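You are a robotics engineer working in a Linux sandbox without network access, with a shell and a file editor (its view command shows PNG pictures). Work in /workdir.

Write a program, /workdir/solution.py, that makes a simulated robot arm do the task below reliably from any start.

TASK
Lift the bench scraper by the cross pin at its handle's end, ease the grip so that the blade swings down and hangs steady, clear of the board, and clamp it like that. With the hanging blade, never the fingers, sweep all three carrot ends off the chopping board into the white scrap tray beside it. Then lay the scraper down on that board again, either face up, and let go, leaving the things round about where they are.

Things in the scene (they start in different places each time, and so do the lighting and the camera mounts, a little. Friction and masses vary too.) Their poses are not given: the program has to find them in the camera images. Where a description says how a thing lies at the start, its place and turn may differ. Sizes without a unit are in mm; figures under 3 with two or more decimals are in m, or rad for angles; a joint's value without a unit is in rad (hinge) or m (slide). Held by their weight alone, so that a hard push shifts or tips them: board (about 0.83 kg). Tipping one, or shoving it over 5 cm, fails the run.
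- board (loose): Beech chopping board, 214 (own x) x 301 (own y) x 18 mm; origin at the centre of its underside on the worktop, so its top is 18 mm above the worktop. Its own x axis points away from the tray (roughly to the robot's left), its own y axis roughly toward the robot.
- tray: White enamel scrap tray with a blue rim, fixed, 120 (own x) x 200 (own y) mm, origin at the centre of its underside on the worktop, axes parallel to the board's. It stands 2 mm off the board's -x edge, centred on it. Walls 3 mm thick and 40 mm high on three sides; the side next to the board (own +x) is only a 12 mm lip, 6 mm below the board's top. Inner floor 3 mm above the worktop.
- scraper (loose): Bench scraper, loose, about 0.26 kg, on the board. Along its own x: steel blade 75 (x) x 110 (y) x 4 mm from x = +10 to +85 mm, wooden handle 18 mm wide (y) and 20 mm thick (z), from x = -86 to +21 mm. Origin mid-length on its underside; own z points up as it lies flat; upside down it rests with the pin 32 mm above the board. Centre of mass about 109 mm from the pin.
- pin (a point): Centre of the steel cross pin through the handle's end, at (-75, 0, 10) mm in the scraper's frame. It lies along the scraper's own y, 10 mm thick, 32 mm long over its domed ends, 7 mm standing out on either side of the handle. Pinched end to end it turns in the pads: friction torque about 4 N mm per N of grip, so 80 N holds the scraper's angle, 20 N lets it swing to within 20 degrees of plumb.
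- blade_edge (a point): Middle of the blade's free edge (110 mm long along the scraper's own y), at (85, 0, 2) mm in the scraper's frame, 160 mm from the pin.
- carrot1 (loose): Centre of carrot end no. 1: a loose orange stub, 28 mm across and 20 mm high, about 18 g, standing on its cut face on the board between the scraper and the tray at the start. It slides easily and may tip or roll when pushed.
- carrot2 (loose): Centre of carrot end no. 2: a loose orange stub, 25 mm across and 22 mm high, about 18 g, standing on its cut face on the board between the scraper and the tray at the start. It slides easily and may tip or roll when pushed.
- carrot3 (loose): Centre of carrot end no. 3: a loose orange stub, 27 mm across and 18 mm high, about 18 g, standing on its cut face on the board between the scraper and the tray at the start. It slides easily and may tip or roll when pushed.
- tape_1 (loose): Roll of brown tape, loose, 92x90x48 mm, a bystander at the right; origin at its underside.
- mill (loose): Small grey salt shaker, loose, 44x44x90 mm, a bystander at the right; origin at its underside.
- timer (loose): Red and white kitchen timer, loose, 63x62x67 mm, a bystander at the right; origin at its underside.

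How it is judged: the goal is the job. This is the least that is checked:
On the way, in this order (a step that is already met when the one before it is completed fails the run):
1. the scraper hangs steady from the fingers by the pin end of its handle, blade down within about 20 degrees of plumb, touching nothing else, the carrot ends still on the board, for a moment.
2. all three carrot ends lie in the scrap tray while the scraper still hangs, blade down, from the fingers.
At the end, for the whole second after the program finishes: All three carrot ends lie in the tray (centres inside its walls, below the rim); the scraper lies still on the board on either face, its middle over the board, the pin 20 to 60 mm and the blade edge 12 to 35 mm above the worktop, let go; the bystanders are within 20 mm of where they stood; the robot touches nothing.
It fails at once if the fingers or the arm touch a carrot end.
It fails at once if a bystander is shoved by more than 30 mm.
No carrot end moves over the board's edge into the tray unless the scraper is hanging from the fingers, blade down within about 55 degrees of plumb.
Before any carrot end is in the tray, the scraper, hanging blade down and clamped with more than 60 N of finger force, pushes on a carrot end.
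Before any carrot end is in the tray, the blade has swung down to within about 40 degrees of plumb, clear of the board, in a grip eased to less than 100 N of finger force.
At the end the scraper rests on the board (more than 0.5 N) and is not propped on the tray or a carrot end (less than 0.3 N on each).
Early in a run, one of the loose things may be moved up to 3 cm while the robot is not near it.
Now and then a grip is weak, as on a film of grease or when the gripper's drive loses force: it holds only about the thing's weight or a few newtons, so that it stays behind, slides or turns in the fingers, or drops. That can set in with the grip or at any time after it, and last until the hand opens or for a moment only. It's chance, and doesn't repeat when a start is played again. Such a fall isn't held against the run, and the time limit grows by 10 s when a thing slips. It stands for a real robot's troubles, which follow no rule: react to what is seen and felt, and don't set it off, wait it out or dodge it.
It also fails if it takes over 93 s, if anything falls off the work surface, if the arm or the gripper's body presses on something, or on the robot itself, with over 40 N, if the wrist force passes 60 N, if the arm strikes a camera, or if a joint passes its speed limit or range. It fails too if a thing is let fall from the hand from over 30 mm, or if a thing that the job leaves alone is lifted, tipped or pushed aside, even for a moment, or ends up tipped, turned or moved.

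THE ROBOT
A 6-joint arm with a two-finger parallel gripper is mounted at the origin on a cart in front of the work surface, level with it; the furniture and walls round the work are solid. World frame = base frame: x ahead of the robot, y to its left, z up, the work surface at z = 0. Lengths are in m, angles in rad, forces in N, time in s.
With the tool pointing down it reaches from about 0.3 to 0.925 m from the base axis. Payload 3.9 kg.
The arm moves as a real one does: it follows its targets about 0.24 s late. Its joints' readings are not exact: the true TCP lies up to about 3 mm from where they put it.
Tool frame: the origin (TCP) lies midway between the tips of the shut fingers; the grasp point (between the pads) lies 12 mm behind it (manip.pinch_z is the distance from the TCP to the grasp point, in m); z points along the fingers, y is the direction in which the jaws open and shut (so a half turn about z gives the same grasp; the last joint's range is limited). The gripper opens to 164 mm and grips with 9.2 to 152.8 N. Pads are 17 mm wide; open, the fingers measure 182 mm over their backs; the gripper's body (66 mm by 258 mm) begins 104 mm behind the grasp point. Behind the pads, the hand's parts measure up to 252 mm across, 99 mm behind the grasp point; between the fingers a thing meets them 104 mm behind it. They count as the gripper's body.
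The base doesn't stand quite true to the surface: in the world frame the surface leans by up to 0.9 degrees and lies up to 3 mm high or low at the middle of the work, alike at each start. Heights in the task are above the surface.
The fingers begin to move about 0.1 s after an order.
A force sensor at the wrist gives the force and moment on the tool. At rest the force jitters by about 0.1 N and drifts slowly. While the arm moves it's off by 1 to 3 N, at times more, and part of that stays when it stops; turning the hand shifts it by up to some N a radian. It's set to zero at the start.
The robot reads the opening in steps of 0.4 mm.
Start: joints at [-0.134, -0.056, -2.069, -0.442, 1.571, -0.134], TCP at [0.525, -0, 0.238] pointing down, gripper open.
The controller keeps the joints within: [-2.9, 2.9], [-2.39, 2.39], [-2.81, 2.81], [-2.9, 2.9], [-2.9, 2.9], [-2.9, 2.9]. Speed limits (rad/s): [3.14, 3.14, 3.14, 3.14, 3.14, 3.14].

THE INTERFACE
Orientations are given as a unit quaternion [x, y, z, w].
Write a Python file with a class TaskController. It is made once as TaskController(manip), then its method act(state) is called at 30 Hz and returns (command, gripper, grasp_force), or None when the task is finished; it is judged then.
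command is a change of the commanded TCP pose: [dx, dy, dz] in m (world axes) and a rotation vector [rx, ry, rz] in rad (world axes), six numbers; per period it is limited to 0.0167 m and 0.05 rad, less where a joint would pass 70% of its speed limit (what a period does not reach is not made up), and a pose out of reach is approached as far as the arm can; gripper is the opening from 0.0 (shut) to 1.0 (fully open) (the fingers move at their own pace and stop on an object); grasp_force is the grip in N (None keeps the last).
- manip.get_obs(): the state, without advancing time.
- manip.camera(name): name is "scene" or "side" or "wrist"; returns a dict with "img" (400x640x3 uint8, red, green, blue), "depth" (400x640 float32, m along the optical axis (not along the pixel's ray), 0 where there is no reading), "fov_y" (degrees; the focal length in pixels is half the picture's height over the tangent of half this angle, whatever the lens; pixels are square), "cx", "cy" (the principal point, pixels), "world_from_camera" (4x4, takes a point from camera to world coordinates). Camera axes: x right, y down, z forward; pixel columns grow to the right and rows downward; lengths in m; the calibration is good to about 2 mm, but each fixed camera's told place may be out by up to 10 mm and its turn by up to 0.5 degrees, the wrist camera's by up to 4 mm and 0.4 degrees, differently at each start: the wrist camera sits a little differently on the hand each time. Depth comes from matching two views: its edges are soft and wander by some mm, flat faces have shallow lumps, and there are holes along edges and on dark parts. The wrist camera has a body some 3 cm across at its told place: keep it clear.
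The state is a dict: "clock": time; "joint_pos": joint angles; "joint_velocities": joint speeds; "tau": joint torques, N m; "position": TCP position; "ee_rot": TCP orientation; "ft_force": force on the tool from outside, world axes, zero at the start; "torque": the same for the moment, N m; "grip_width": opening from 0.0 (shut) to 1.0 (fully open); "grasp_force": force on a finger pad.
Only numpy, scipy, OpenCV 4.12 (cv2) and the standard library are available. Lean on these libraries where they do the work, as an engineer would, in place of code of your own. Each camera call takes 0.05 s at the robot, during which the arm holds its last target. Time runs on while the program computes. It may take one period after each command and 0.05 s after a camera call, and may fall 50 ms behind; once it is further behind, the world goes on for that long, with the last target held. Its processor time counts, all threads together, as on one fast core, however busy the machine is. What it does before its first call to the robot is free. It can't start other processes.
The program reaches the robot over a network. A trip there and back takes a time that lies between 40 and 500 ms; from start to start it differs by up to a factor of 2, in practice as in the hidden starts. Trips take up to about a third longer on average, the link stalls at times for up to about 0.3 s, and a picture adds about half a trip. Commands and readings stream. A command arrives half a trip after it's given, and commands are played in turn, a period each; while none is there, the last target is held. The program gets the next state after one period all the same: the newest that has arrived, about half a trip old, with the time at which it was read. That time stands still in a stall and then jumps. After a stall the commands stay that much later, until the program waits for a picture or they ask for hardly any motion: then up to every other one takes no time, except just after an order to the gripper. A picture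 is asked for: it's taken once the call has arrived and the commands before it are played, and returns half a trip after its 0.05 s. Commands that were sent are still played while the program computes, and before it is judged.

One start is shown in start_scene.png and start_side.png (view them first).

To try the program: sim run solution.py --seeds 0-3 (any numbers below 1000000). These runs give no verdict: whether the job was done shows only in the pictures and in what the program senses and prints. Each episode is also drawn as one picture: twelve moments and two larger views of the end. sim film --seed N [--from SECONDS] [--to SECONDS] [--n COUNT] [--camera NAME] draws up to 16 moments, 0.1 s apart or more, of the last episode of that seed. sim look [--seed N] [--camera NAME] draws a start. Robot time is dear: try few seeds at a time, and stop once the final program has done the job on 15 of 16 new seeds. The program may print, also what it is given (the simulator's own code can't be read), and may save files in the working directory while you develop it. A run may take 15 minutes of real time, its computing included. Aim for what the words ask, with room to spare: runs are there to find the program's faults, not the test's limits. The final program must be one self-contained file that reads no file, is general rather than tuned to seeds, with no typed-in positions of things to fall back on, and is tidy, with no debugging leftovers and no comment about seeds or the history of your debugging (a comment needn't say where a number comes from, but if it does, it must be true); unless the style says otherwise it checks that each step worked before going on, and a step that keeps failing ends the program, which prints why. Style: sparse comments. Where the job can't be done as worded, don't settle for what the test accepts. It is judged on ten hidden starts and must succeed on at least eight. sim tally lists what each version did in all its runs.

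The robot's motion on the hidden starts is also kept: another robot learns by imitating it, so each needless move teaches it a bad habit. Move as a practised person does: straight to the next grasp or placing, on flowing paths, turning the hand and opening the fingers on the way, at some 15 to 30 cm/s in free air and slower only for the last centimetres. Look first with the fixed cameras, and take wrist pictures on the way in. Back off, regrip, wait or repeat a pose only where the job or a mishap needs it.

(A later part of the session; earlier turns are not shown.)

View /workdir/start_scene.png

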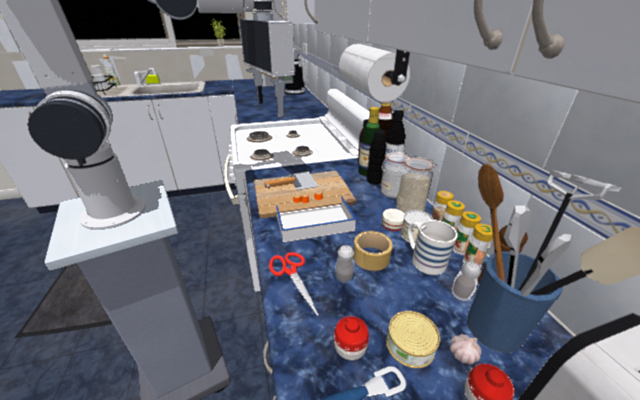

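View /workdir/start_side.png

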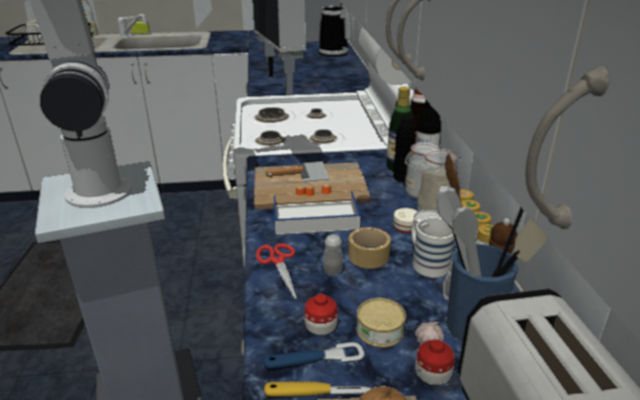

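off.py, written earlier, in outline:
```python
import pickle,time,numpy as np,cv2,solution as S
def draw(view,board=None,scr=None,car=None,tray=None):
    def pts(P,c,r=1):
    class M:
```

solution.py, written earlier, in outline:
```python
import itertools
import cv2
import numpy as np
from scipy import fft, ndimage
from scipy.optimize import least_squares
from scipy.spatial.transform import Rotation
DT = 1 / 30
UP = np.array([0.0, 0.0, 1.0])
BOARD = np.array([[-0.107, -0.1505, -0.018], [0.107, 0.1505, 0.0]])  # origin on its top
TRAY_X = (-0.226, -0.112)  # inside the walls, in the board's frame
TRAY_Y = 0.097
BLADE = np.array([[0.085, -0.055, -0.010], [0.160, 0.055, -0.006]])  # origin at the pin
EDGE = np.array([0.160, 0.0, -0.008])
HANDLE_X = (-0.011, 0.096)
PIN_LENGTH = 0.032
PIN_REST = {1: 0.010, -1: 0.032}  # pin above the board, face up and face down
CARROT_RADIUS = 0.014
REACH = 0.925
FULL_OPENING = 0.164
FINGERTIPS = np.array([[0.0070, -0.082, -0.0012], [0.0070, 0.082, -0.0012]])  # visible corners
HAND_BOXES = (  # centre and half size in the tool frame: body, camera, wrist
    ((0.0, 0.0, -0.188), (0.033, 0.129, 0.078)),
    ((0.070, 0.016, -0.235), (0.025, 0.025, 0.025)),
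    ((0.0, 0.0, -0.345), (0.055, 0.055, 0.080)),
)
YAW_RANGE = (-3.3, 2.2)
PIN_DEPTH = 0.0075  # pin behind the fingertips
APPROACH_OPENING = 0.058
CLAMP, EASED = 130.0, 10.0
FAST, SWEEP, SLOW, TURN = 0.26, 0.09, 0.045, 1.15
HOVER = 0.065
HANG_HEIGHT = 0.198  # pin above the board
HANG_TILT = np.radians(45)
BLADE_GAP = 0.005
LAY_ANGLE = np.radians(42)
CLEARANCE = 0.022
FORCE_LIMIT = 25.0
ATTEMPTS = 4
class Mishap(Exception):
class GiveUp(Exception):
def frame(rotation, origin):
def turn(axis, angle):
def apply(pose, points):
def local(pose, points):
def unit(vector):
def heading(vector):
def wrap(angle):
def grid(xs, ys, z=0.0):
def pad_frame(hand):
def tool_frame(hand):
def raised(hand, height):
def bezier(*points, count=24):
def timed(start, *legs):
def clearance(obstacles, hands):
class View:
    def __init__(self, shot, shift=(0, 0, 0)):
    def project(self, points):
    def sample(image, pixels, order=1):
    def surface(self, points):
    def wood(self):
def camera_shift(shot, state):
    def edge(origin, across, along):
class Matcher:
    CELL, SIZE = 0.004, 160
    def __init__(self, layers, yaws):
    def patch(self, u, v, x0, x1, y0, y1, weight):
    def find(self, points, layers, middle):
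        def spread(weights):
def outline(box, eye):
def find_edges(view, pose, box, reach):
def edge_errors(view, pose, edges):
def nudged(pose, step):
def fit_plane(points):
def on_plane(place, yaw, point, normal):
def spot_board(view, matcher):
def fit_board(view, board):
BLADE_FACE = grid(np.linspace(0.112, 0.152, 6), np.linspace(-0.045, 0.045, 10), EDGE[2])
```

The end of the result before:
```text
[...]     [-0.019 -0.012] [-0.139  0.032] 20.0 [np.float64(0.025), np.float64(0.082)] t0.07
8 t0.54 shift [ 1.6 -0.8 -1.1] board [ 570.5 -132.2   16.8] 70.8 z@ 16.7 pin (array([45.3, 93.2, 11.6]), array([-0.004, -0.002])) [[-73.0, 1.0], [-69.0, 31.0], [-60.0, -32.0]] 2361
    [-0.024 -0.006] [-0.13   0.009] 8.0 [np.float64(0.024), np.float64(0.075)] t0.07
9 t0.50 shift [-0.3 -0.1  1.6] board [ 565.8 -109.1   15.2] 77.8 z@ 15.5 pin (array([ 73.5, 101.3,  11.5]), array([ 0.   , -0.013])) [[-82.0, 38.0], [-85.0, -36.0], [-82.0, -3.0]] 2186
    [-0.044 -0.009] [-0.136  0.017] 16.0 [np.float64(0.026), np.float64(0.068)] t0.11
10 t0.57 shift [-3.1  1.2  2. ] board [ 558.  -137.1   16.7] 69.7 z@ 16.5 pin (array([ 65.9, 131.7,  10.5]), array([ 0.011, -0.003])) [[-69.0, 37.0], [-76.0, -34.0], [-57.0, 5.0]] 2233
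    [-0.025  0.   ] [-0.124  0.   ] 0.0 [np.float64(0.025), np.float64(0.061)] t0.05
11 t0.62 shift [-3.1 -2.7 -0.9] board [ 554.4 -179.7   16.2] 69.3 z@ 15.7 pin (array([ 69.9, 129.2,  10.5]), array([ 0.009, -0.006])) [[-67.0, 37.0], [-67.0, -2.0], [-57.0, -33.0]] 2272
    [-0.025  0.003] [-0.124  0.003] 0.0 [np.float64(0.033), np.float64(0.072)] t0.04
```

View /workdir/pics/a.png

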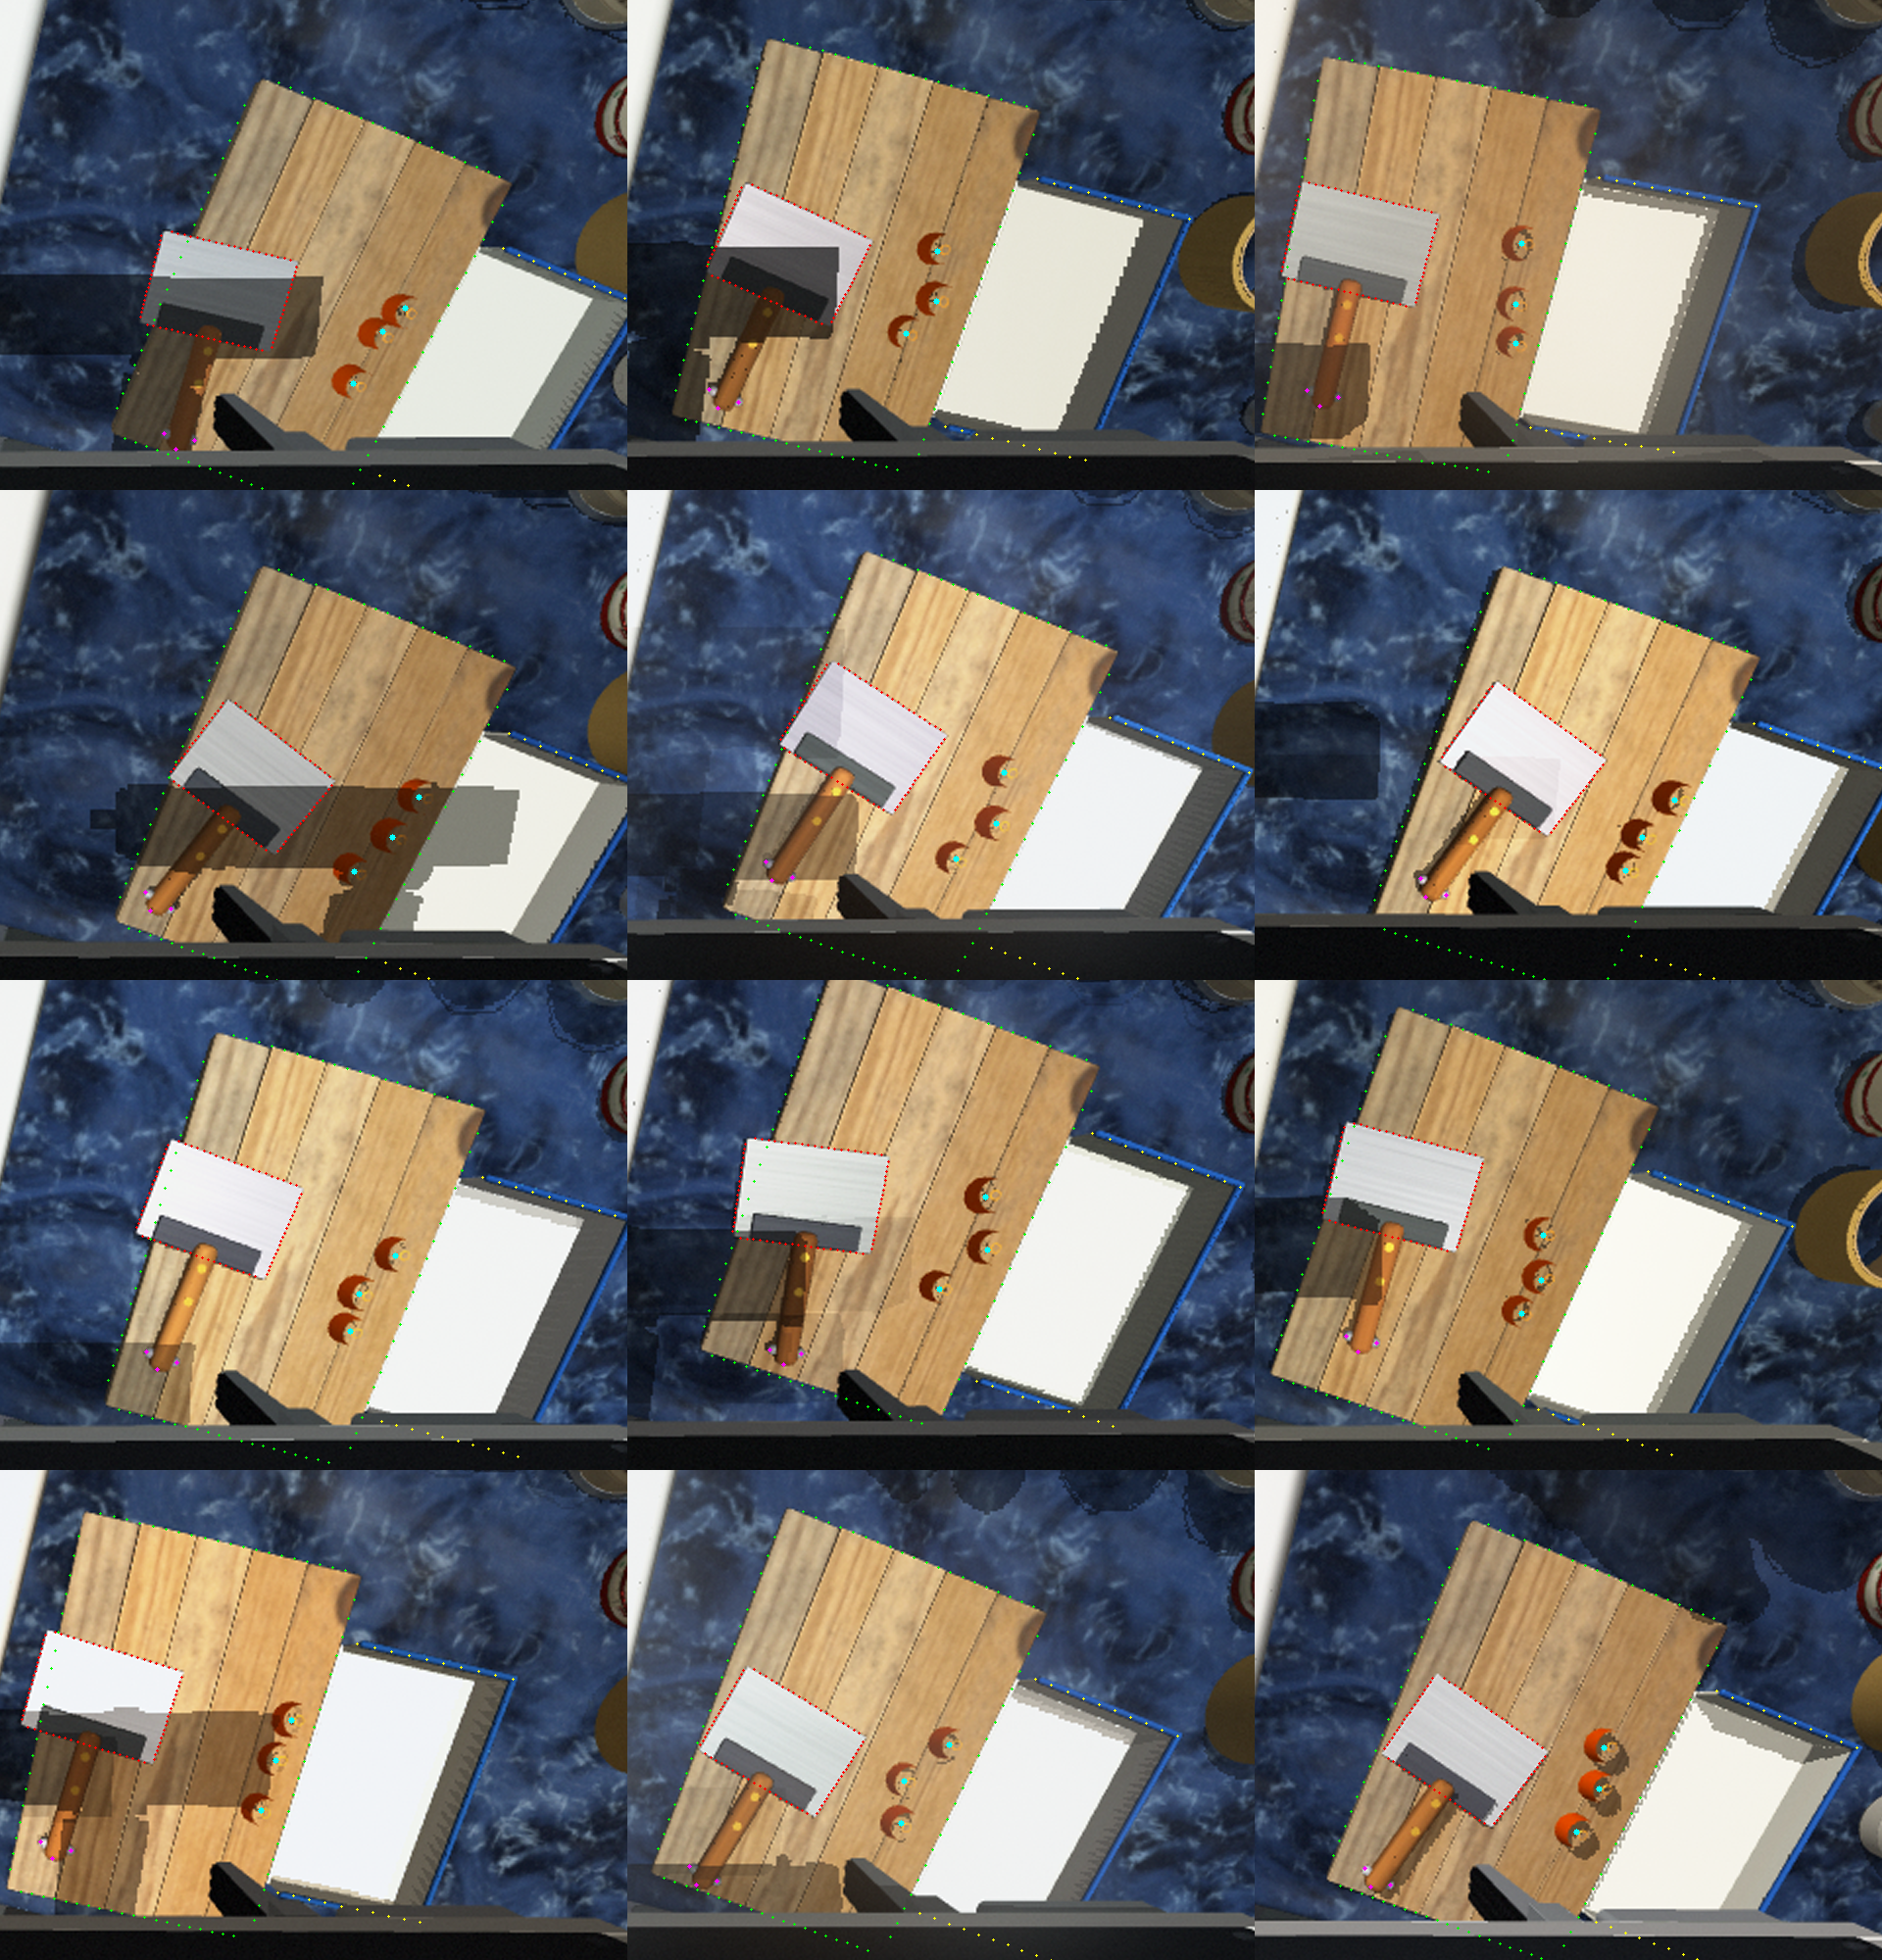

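```bash
cd /workdir; cat > dev.py <<'E'
import sys,os,pickle,time,numpy as np
sys.path.insert(0,'/workdir')
import solution as S
class Cam:
    def __init__(s,m,o): s.m=m; s.o=o
    def camera(s,n):
        d=s.m.camera(n); o=s.o
        o.shots.append(dict(name=n,shot=d,hand=o.hand,t=o.state['clock'],board=o.board,tray=o.tray,shift=o.shift,side=o.side,held=o.in_pads is not None,st=o.state))
        return d
class TaskController(S.TaskController):
    def __init__(s,m):
        s.shots=[]; s.log=[]; s.phase=''
        super().__init__(Cam(m,s))
        i=0
        while os.path.exists(f'/workdir/data/r{i}.pkl'): i+=1
        s.fn=f'/workdir/data/r{i}.pkl'; s.f=open(s.fn,'wb'); print(s.fn)
    def act(s,st):
        t=time.process_time(); n=len(s.shots)
        try: r=super().act(st)
        except Exception:
            import traceback; print(traceback.format_exc()); r=None
        g=s.steps; names=[]
        while g is not None and g.gi_frame is not None: names.append(g.gi_code.co_name); g=g.gi_yieldfrom
        s.phase='/'.join(names[1:3])
        for sh in s.shots[n:]:
            sh.update(scraper=s.scraper,carrots=s.carrots,board_after=s.board,shift=s.shift,tray=s.tray); pickle.dump(('shot',sh),s.f)
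        if len(s.shots)>n and s.board is not None:
            print('%.1f look cpu %.2f'%(st['clock'],time.process_time()-t),'pin',None if s.scraper is None else (S.local(s.board,s.scraper[:3,3])*1e3).round(1),None if s.scraper is None else s.scraper[2,:3].round(2),'pads',None if s.in_pads is None else (s.in_pads[:3,3]*1e3).round(1),'car',(s.carrots[:,:2]*1e3).round().astype(int).tolist(),'boardz %.1f'%(s.board[2,3]*1e3))
        pickle.dump(('st',dict(st=st,hand=s.hand,meas=s.measured_hand(),phase=s.phase,force=s.force,opening=s.opening)),s.f); s.f.flush()
        return r
E
cat > show.py <<'E'
import sys,pickle,numpy as np,cv2,solution as S
from off import draw
def load(i):
    f=open(f'data/r{i}.pkl','rb'); st=[];sh=[]
    while 1:
        try: k,v=pickle.load(f)
        except Exception: break
        (st if k=='st' else sh).append(v)
    return st,sh
if __name__=='__main__':
    st,sh=load(sys.argv[1]); step=int(sys.argv[2]) if len(sys.argv)>2 else 0
    np.set_printoptions(suppress=True,linewidth=200)
    if step:
      for r in st[::step]:
        s=r['st']; print('%5.2f %-18s'%(s['clock'],r['phase']),'cmd',(r['hand']*[1e3,1e3,1e3,57.3,57.3,57.3]).round(0).astype(int),'err',((r['meas']-r['hand'])*[1e3,1e3,1e3,57.3,57.3,57.3]).round(1),'F',s['ft_force'].round(1),'T',(s['torque']*1e3).round().astype(int),'w %.1f g %.0f/%.0f'%(s['grip_width']*164,s['grasp_force'],r['force']))
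    ims=[]
    for x in sh:
        if x['name']!='wrist': continue
        v=S.View(x['shot'],x['shift']); ims.append(draw(v,x['board_after'],x['scraper'],x['carrots'],x['tray'])[:540,200:1160])
    if len(ims)%2: ims.append(ims[0]*0)
    cv2.imwrite('pics/a.png',np.vstack([np.hstack(ims[i:i+2]) for i in range(0,len(ims),2)]))
E
sim run dev.py --seeds 1; python3 show.py 0 6
```

View /workdir/pics/a.png

```text
seed 1: ran (17.73 s)
  peaks (forces smoothed over 0.04 s; joint_speed as a share of its limit): {'wrist_N': 5.93, 'joint_speed': 0.34}
  printed:
    /workdir/data/r0.pkl
    0.0 look cpu 0.51 pin [ 60.5 103.1  11. ] [-0.   -0.01  1.  ] pads None car [[-85, 35], [-70, -42], [-77, 3]] boardz 15.9
    1.7 look cpu 0.26 pin [ 60.1 104.3  11.2] [-0. -0.  1.] pads None car [[-68, -40], [-83, 35], [-75, 5]] boardz 15.8
    7.6 look cpu 0.14 pin [-29.1  77.3 196.4] [-0.99  0.01 -0.16] pads [ 4.3  1.9 -2. ] car [[-68, -40], [-83, 35], [-75, 5]] boardz 15.8
    11.5 look cpu 0.18 pin [-114.6   35.   193.6] [-1.   -0.01 -0.01] pads [ 2.6 -1.  -0.3] car [[-159, -12], [-133, 45], [-140, 19]] boardz 15.8
    done: the carrot ends are in the tray and the scraper lies on the board
    15.8 look cpu 0.23 pin [97.6 48.9 11.3] [-0.01  0.    1.  ] pads None car [[-159, -12], [-133, 45], [-140, 19]] boardz 15.8
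seed 1 drawn, picture: /workdir/pics/film_13_1.png
1 run
 0.00 grasp/move         cmd [525   0 246   0   0   0] err [0.  0.  0.1 0.  0.  0. ] F [0. 0. 0.] T [8 6 3] w 163.9 g 0/130
 0.87 grasp/move         cmd [516  -4 230  -2   0   0] err [ 9.2  4.5 16.1  2.1  0.   0.1] F [0.  0.  0.1] T [0 4 1] w 163.9 g 0/130
 1.07 grasp/move         cmd [493 -15 186  -7   0   0] err [31.5 15.2 59.8  7.2  0.   0.4] F [ 0.  0. -0.] T [-9  9  0] w 160.7 g 0/130
 1.26 grasp/move         cmd [476 -24 138 -11   0  -1] err [ 46.   22.1 102.1  10.4  -0.1   0.6] F [1.1 1.4 1.6] T [ 62 -86  12] w 134.5 g 0/130
 1.47 grasp/move         cmd [469 -27  96 -13   0  -1] err [ 37.8  17.6 113.4   8.4  -0.2   0.5] F [ 0.9  1.2 -0.1] T [ 14 -13  -4] w 103.4 g 0/130
 1.68 grasp/move         cmd [468 -27  90 -13   0  -1] err [19.7  8.3 74.   4.1 -0.2  0.2] F [-1.8  0.8  0.7] T [ 3 44  6] w 72.4 g 0/130
 2.29 grasp/move         cmd [468 -27  78 -13   0  -1] err [ 0.7  0.1 13.4  0.1 -0.1 -0.2] F [0.4 0.5 0.1] T [ 25 -13   2] w 58.1 g 0/130
 2.51 grasp/move         cmd [468 -27  48 -13   0   0] err [ 0.3 -0.1 42.4  0.1 -0.1 -0.4] F [-0.3  0.7  0.1] T [49 -8  9] w 58.1 g 0/130
 2.69 grasp/move         cmd [468 -27  31 -13   0   0] err [ 0.4 -0.5 54.6  0.1 -0.1 -0.4] F [ 0.  -0.2  1.6] T [10 -7  0] w 58.1 g 0/130
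 2.90 grasp/move         cmd [468 -27  25 -13   0   0] err [ 0.6 -0.5 37.8 -0.  -0.1 -0.2] F [-0.6  0.5  0. ] T [26 -8 -4] w 58.1 g 0/130
 3.09 grasp/pause        cmd [468 -27  25 -13   0   0] err [ 0.2 -0.5 16.6 -0.1  0.  -0.1] F [-0.3  0.2 -1.8] T [16 -1 13] w 58.1 g 0/130
 3.30 grasp/wait_for     cmd [468 -27  25 -13   0   0] err [ 0.1 -0.3  4.7 -0.  -0.  -0. ] F [-0.3  0.1 -0.5] T [14 -6 -8] w 58.1 g 0/130
 3.49 grasp/wait_for     cmd [468 -27  25 -13   0   0] err [ 0.2 -0.2  1.2 -0.  -0.  -0. ] F [ 0.2  0.1 -0.3] T [14  2  5] w 57.3 g 0/130
 3.70 grasp/wait_for     cmd [468 -27  25 -13   0   0] err [ 0.2 -0.1  0.4 -0.  -0.  -0. ] F [ 0.1 -0.1 -0.1] T [-14   1 -16] w 31.0 g 9/130
 3.90 hang/follow        cmd [468 -27  29 -13   0   0] err [ 0.3 -0.1 -4.1 -0.  -0.1 -0. ] F [-1.6  0.7  4. ] T [ 35 448 -20] w 28.2 g 130/130
 4.11 hang/follow        cmd [468 -28  63 -13   0   0] err [  0.3   0.6 -38.    0.3  -0.1  -0. ] F [-1.6  0.7  5.3] T [ 48 513 -19] w 28.2 g 130/130
 4.30 hang/follow        cmd [469 -32 115 -15   0   0] err [ -1.2   4.6 -89.    1.9   0.1  -0. ] F [ 0.8  0.3 -2. ] T [ -26 -110    7] w 28.2 g 130/130
 4.50 hang/follow        cmd [470 -41 166 -19   0   0] err [  -3.5   13.9 -123.7    5.8    0.2   -0. ] F [ 0.2  0.7 -3.6] T [ 85 254  10] w 28.2 g 130/130
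 4.70 hang/follow        cmd [472 -56 207 -27   0   0] err [  -4.    26.5 -124.5   13.1    0.2   -0. ] F [ 1.2 -1.1 -4.3] T [117 239   7] w 28.2 g 130/112
 4.88 hang/follow        cmd [474 -64 213 -40   0   0] err [ -3.5  28.6 -86.   23.4  -0.3  -0.1] F [ 0.1 -0.  -2.6] T [141 249   7] w 28.2 g 130/72
 5.10 hang/follow        cmd [474 -69 213 -53   2   0] err [ -2.3  22.1 -34.3  30.6  -1.8  -0.1] F [ 0.2  0.8 -1.2] T [ 95 189  24] w 28.6 g 84/63
 5.30 hang/follow        cmd [475 -76 213 -66   5   0] err [-2.7 18.1 -8.7 33.5 -4.4 -0.2] F [-0.8 -0.7 -0.9] T [111 182   3] w 29.0 g 67/53
 5.50 hang/follow        cmd [477 -84 213 -78   9   0] err [-3.5 18.9 -2.3 33.4 -8.3 -0.1] F [-0.4 -0.6 -2. ] T [ 86  69 -12] w 29.4 g 58/44
 5.70 hang/follow        cmd [478 -93 213 -89  17   0] err [ -4.   21.3  -1.   31.2 -13.9  -0.1] F [-1.  -0.3 -3.5] T [-56  13 -27] w 29.4 g 49/35
 5.88 hang/follow        cmd [ 479 -102  213  -96   27    0] err [ -4.6  24.7  -1.1  27.2 -21.2  -0.1] F [-1.   1.3 -3.2] T [-33   5 -26] w 29.8 g 39/25
 6.10 hang/follow        cmd [ 481 -111  213 -100   40    0] err [ -4.8  24.9  -1.3  18.  -27.3  -0. ] F [-0.8  0.8 -2.5] T [-691 -106  -27] w 29.8 g 30/16
 6.29 hang/follow        cmd [ 481 -115  213 -100   45    0] err [ -4.3  20.3  -1.8   9.5 -24.3  -0.1] F [-0.1  0.5 -2.6] T [-1003    41   -31] w 30.2 g 21/10
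 6.50 hang/follow        cmd [ 481 -115  213 -100   45    0] err [ -3.3  11.2  -2.3   3.4 -12.8  -0.3] F [-0.7 -0.9 -3.4] T [-1691   210   -29] w 30.6 g 12/10
 6.69 hang/follow        cmd [ 481 -115  213 -100   45    0] err [-2.2  4.2 -2.   1.  -4.  -0.3] F [-1.9 -1.9 -2.9] T [-2217   385   -19] w 30.6 g 10/10
 6.91 hang/follow        cmd [ 481 -115  213 -100   45    0] err [-0.7  0.9 -0.5  0.2 -0.7 -0.1] F [-1.2 -0.  -3.6] T [-2182   396   -40] w 30.6 g 10/10
 7.10 hang/pause         cmd [ 481 -115  213 -100   45    0] err [-0.1  0.3  0.   0.1 -0.2 -0. ] F [-0.9 -0.  -3.1] T [-2219   428   -37] w 30.6 g 10/10
 7.30 hang/pause         cmd [ 481 -115  213 -100   45    0] err [ 0.1  0.1  0.1  0.  -0.1 -0. ] F [-1.1 -0.1 -3.3] T [-2217   432   -16] w 30.6 g 10/130
 7.51 hang/pause         cmd [ 481 -115  213 -100   45    0] err [ 0.1  0.1  0.2  0.  -0.  -0. ] F [-1.2  0.  -2.9] T [-2177   422   -22] w 30.6 g 10/130
 8.13 sweep/move         cmd [ 482 -115  214 -100   45    0] err [-0.7  0.2  0.1  0.2  0.1  0. ] F [-1.   0.2 -3. ] T [-2238   434   -19] w 28.2 g 130/130
 8.33 sweep/move         cmd [ 499 -119  215 -105   43    0] err [-18.    4.4  -1.3   4.8   1.8   0.1] F [-1.   0.1 -3. ] T [-2230   443   -26] w 28.2 g 130/130
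 8.53 sweep/move         cmd [ 526 -126  216 -112   40    0] err [-44.6  10.6  -2.3  11.9   4.6   0.2] F [-2.   0.4 -3. ] T [-2178   514    38] w 28.2 g 130/130
 8.73 sweep/move         cmd [ 553 -132  213 -119   38    0] err [-62.7  14.2   0.8  16.7   6.4   0.2] F [-1.  -0.1 -3.9] T [-2177   600    42] w 28.2 g 130/130
 8.93 sweep/move         cmd [ 569 -136  196 -124   36    0] err [-58.4  12.9  19.   15.7   5.9   0.1] F [-2.   0.5 -4.2] T [-2045   679   -34] w 28.2 g 130/130
 9.12 sweep/move         cmd [ 566 -144  182 -124   36    0] err [-29.6  14.8  32.9   9.6   3.5   0.1] F [-1.4  0.3 -1.9] T [-1780   827   -35] w 28.2 g 130/130
 9.33 sweep/move         cmd [ 556 -159  182 -124   36    0] err [ 4.6 23.8 23.9  3.2  1.1  0.1] F [-0.4  0.3 -1.9] T [-1573   866   -97] w 28.2 g 130/130
 9.53 sweep/move         cmd [ 546 -174  182 -124   36    0] err [21.2 34.4  8.7  0.8  0.3  0. ] F [-0.9  1.6 -4. ] T [-1519  1000   -56] w 28.2 g 130/130
 9.73 sweep/move         cmd [ 536 -189  182 -124   36    0] err [25.8 37.7  2.   0.1  0.   0.1] F [-0.2  0.4 -2.1] T [-1514   967   -45] w 28.2 g 130/130
 9.93 sweep/move         cmd [ 526 -204  182 -124   36    0] err [26.1 39.5 -0.6  0.  -0.  -0.1] F [-1.3  0.7 -3.4] T [-1520  1050   -28] w 28.2 g 130/130
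10.12 sweep/move         cmd [ 516 -219  182 -124   36    0] err [26.5 39.1 -0.2 -0.  -0.  -0. ] F [-0.4  0.5 -2.3] T [-1491  1027   -23] w 28.2 g 130/130
10.33 sweep/move         cmd [ 506 -234  182 -124   36    0] err [26.2 38.3  0.  -0.  -0.  -0. ] F [-0.2  0.1 -3.2] T [-1478  1032   -33] w 28.2 g 130/130
10.53 sweep/move         cmd [ 500 -242  183 -124   36    0] err [21.9 31.7 -0.8 -0.  -0.   0. ] F [-1.2  0.3 -3.5] T [-1502  1056   -18] w 28.2 g 130/130
10.73 sweep/move         cmd [ 501 -233  190 -124   36    0] err [10.4  7.9 -8.   0.  -0.   0. ] F [-1.3  0.4 -3.3] T [-1484  1029   -16] w 28.2 g 130/130
10.93 sweep/move         cmd [ 505 -214  206 -124   36    0] err [ -0.9 -23.  -23.7  -0.   -0.   -0. ] F [-1.1 -0.1 -3.2] T [-1554  1067   -40] w 28.2 g 130/130
11.13 sweep/move         cmd [ 506 -208  211 -124   36    0] err [ -4.7 -30.2 -25.    0.   -0.1   0. ] F [-1.6 -0.2 -4.5] T [-1673  1142   -23] w 28.2 g 130/130
11.32 sweep/pause        cmd [ 506 -208  211 -124   36    0] err [ -2.5 -18.  -13.4  -0.   -0.1   0.1] F [-1.4  1.8 -3. ] T [-1501  1063   -20] w 28.2 g 130/130
11.94 lay_down/follow    cmd [ 506 -207  211 -124   35    0] err [-0.  -1.5  0.2 -0.2  0.3 -0. ] F [-1.1  0.1 -3.2] T [-1531  1060   -18] w 28.2 g 130/130
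12.16 lay_down/follow    cmd [ 508 -182  206 -120   28    0] err [ -2.  -26.2   5.3  -4.1   7.2  -0.1] F [-0.9  0.2 -3.1] T [-1521  1046   -19] w 28.2 g 130/130
12.35 lay_down/follow    cmd [ 511 -144  194 -114   18    0] err [ -4.8 -63.   17.2 -10.   17.7  -0.3] F [-1.  -0.8 -3.4] T [-1605  1062   -48] w 28.2 g 130/130
12.55 lay_down/follow    cmd [ 514 -108  177 -108    8    0] err [ -6.9 -87.   31.1 -13.7  24.3  -0.4] F [-0.9 -1.5 -1.5] T [-1605   965   -62] w 28.2 g 130/130
12.77 lay_down/follow    cmd [ 516  -77  159 -103   -1    0] err [ -6.5 -83.3  39.6 -13.2  23.6  -0.5] F [-1.9 -1.4 -1.1] T [-1085   530   -35] w 28.2 g 130/130
12.96 lay_down/follow    cmd [ 517  -63  149 -101   -5    0] err [ -4.9 -63.4  36.2 -10.1  18.1  -0.4] F [ 0.2  1.4 -0.5] T [-603  221  -40] w 28.2 g 130/130
13.15 lay_down/follow    cmd [ 519  -53  137 -100   -6    0] err [ -3.9 -41.1  31.3  -6.2  10.7  -0.2] F [-0.7  3.  -1.6] T [  4  28 -14] w 28.2 g 130/10
13.36 lay_down/follow    cmd [ 522  -35  115 -100   -5    0] err [ -5.4 -36.8  40.8  -2.7   2.9   0.1] F [-0.5  1.3 -1.1] T [155  20 -31] w 30.6 g 10/10
13.56 lay_down/follow    cmd [ 526  -17   86 -100   -3    0] err [ -6.9 -42.1  59.2  -0.8  -2.    0.2] F [-1.2  0.7  1. ] T [332 -35 -30] w 30.6 g 10/10
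13.75 lay_down/follow    cmd [ 528   -5   55 -100   -2    0] err [ -6.5 -40.7  73.5  -0.2  -3.9   0.1] F [0.3 0.1 0.5] T [267 -76 -14] w 30.6 g 10/10
13.96 lay_down/follow    cmd [ 528   -2   38 -100   -1    0] err [ -3.8 -26.1  65.6  -0.   -3.5   0. ] F [-1.2  2.2  0.6] T [291 -25 -13] w 30.6 g 10/10
14.15 lay_down/follow    cmd [ 528   -1   29 -100    0    0] err [ -1.3 -13.2  46.9  -0.   -2.5   0. ] F [ 0.6  0.7 -0.2] T [151 -50   1] w 30.6 g 10/10
14.36 lay_down/follow    cmd [ 528    0   25 -100    0    0] err [-0.4 -5.  24.1 -0.  -1.3 -0. ] F [-1.5  0.3 -1.3] T [-34  12  -9] w 30.6 g 10/10
14.56 lay_down/pause     cmd [ 528    0   25 -100    0    0] err [ 0.  -1.2 10.4 -0.  -0.6 -0. ] F [-1.   1.  -1.4] T [-76  35 -11] w 30.6 g 10/10
14.77 lay_down/let_go    cmd [ 528    0   25 -100    0    0] err [ 0.1 -0.1  2.8  0.  -0.2 -0. ] F [-0.8  0.1 -1.3] T [-116   37  -24] w 30.6 g 10/10
14.96 lay_down/let_go    cmd [ 528    0   25 -100    0    0] err [ 0.2  0.1  0.8  0.  -0.1  0. ] F [-1.2  0.4 -0.9] T [-56  47 -25] w 30.6 g 10/10
15.16 lay_down/let_go    cmd [ 528    0   25 -100    0    0] err [ 0.3  0.   0.4 -0.  -0.   0. ] F [-1.1  0.3  0.3] T [ -6  38 -26] w 39.8 g 0/10
15.33 lay_down/let_go    cmd [ 528    0   35 -100    0    0] err [ 0.3 -0.  -9.4 -0.  -0.   0. ] F [-1.1  0.2 -0.1] T [ -4  33 -25] w 56.9 g 0/10
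15.53 lay_down/let_go    cmd [ 528    0   71 -100    0    0] err [  0.2  -0.  -45.8  -0.   -0.    0. ] F [-1.   0.2 -0.1] T [-9 31 -9] w 58.1 g 0/10
15.75 lay_down/let_go    cmd [ 528    0   90 -100    0    0] err [ -1.2   0.1 -61.4  -0.   -0.   -0.2] F [-1.6  1.3 -1.8] T [ 17  88 -22] w 58.1 g 0/10
```

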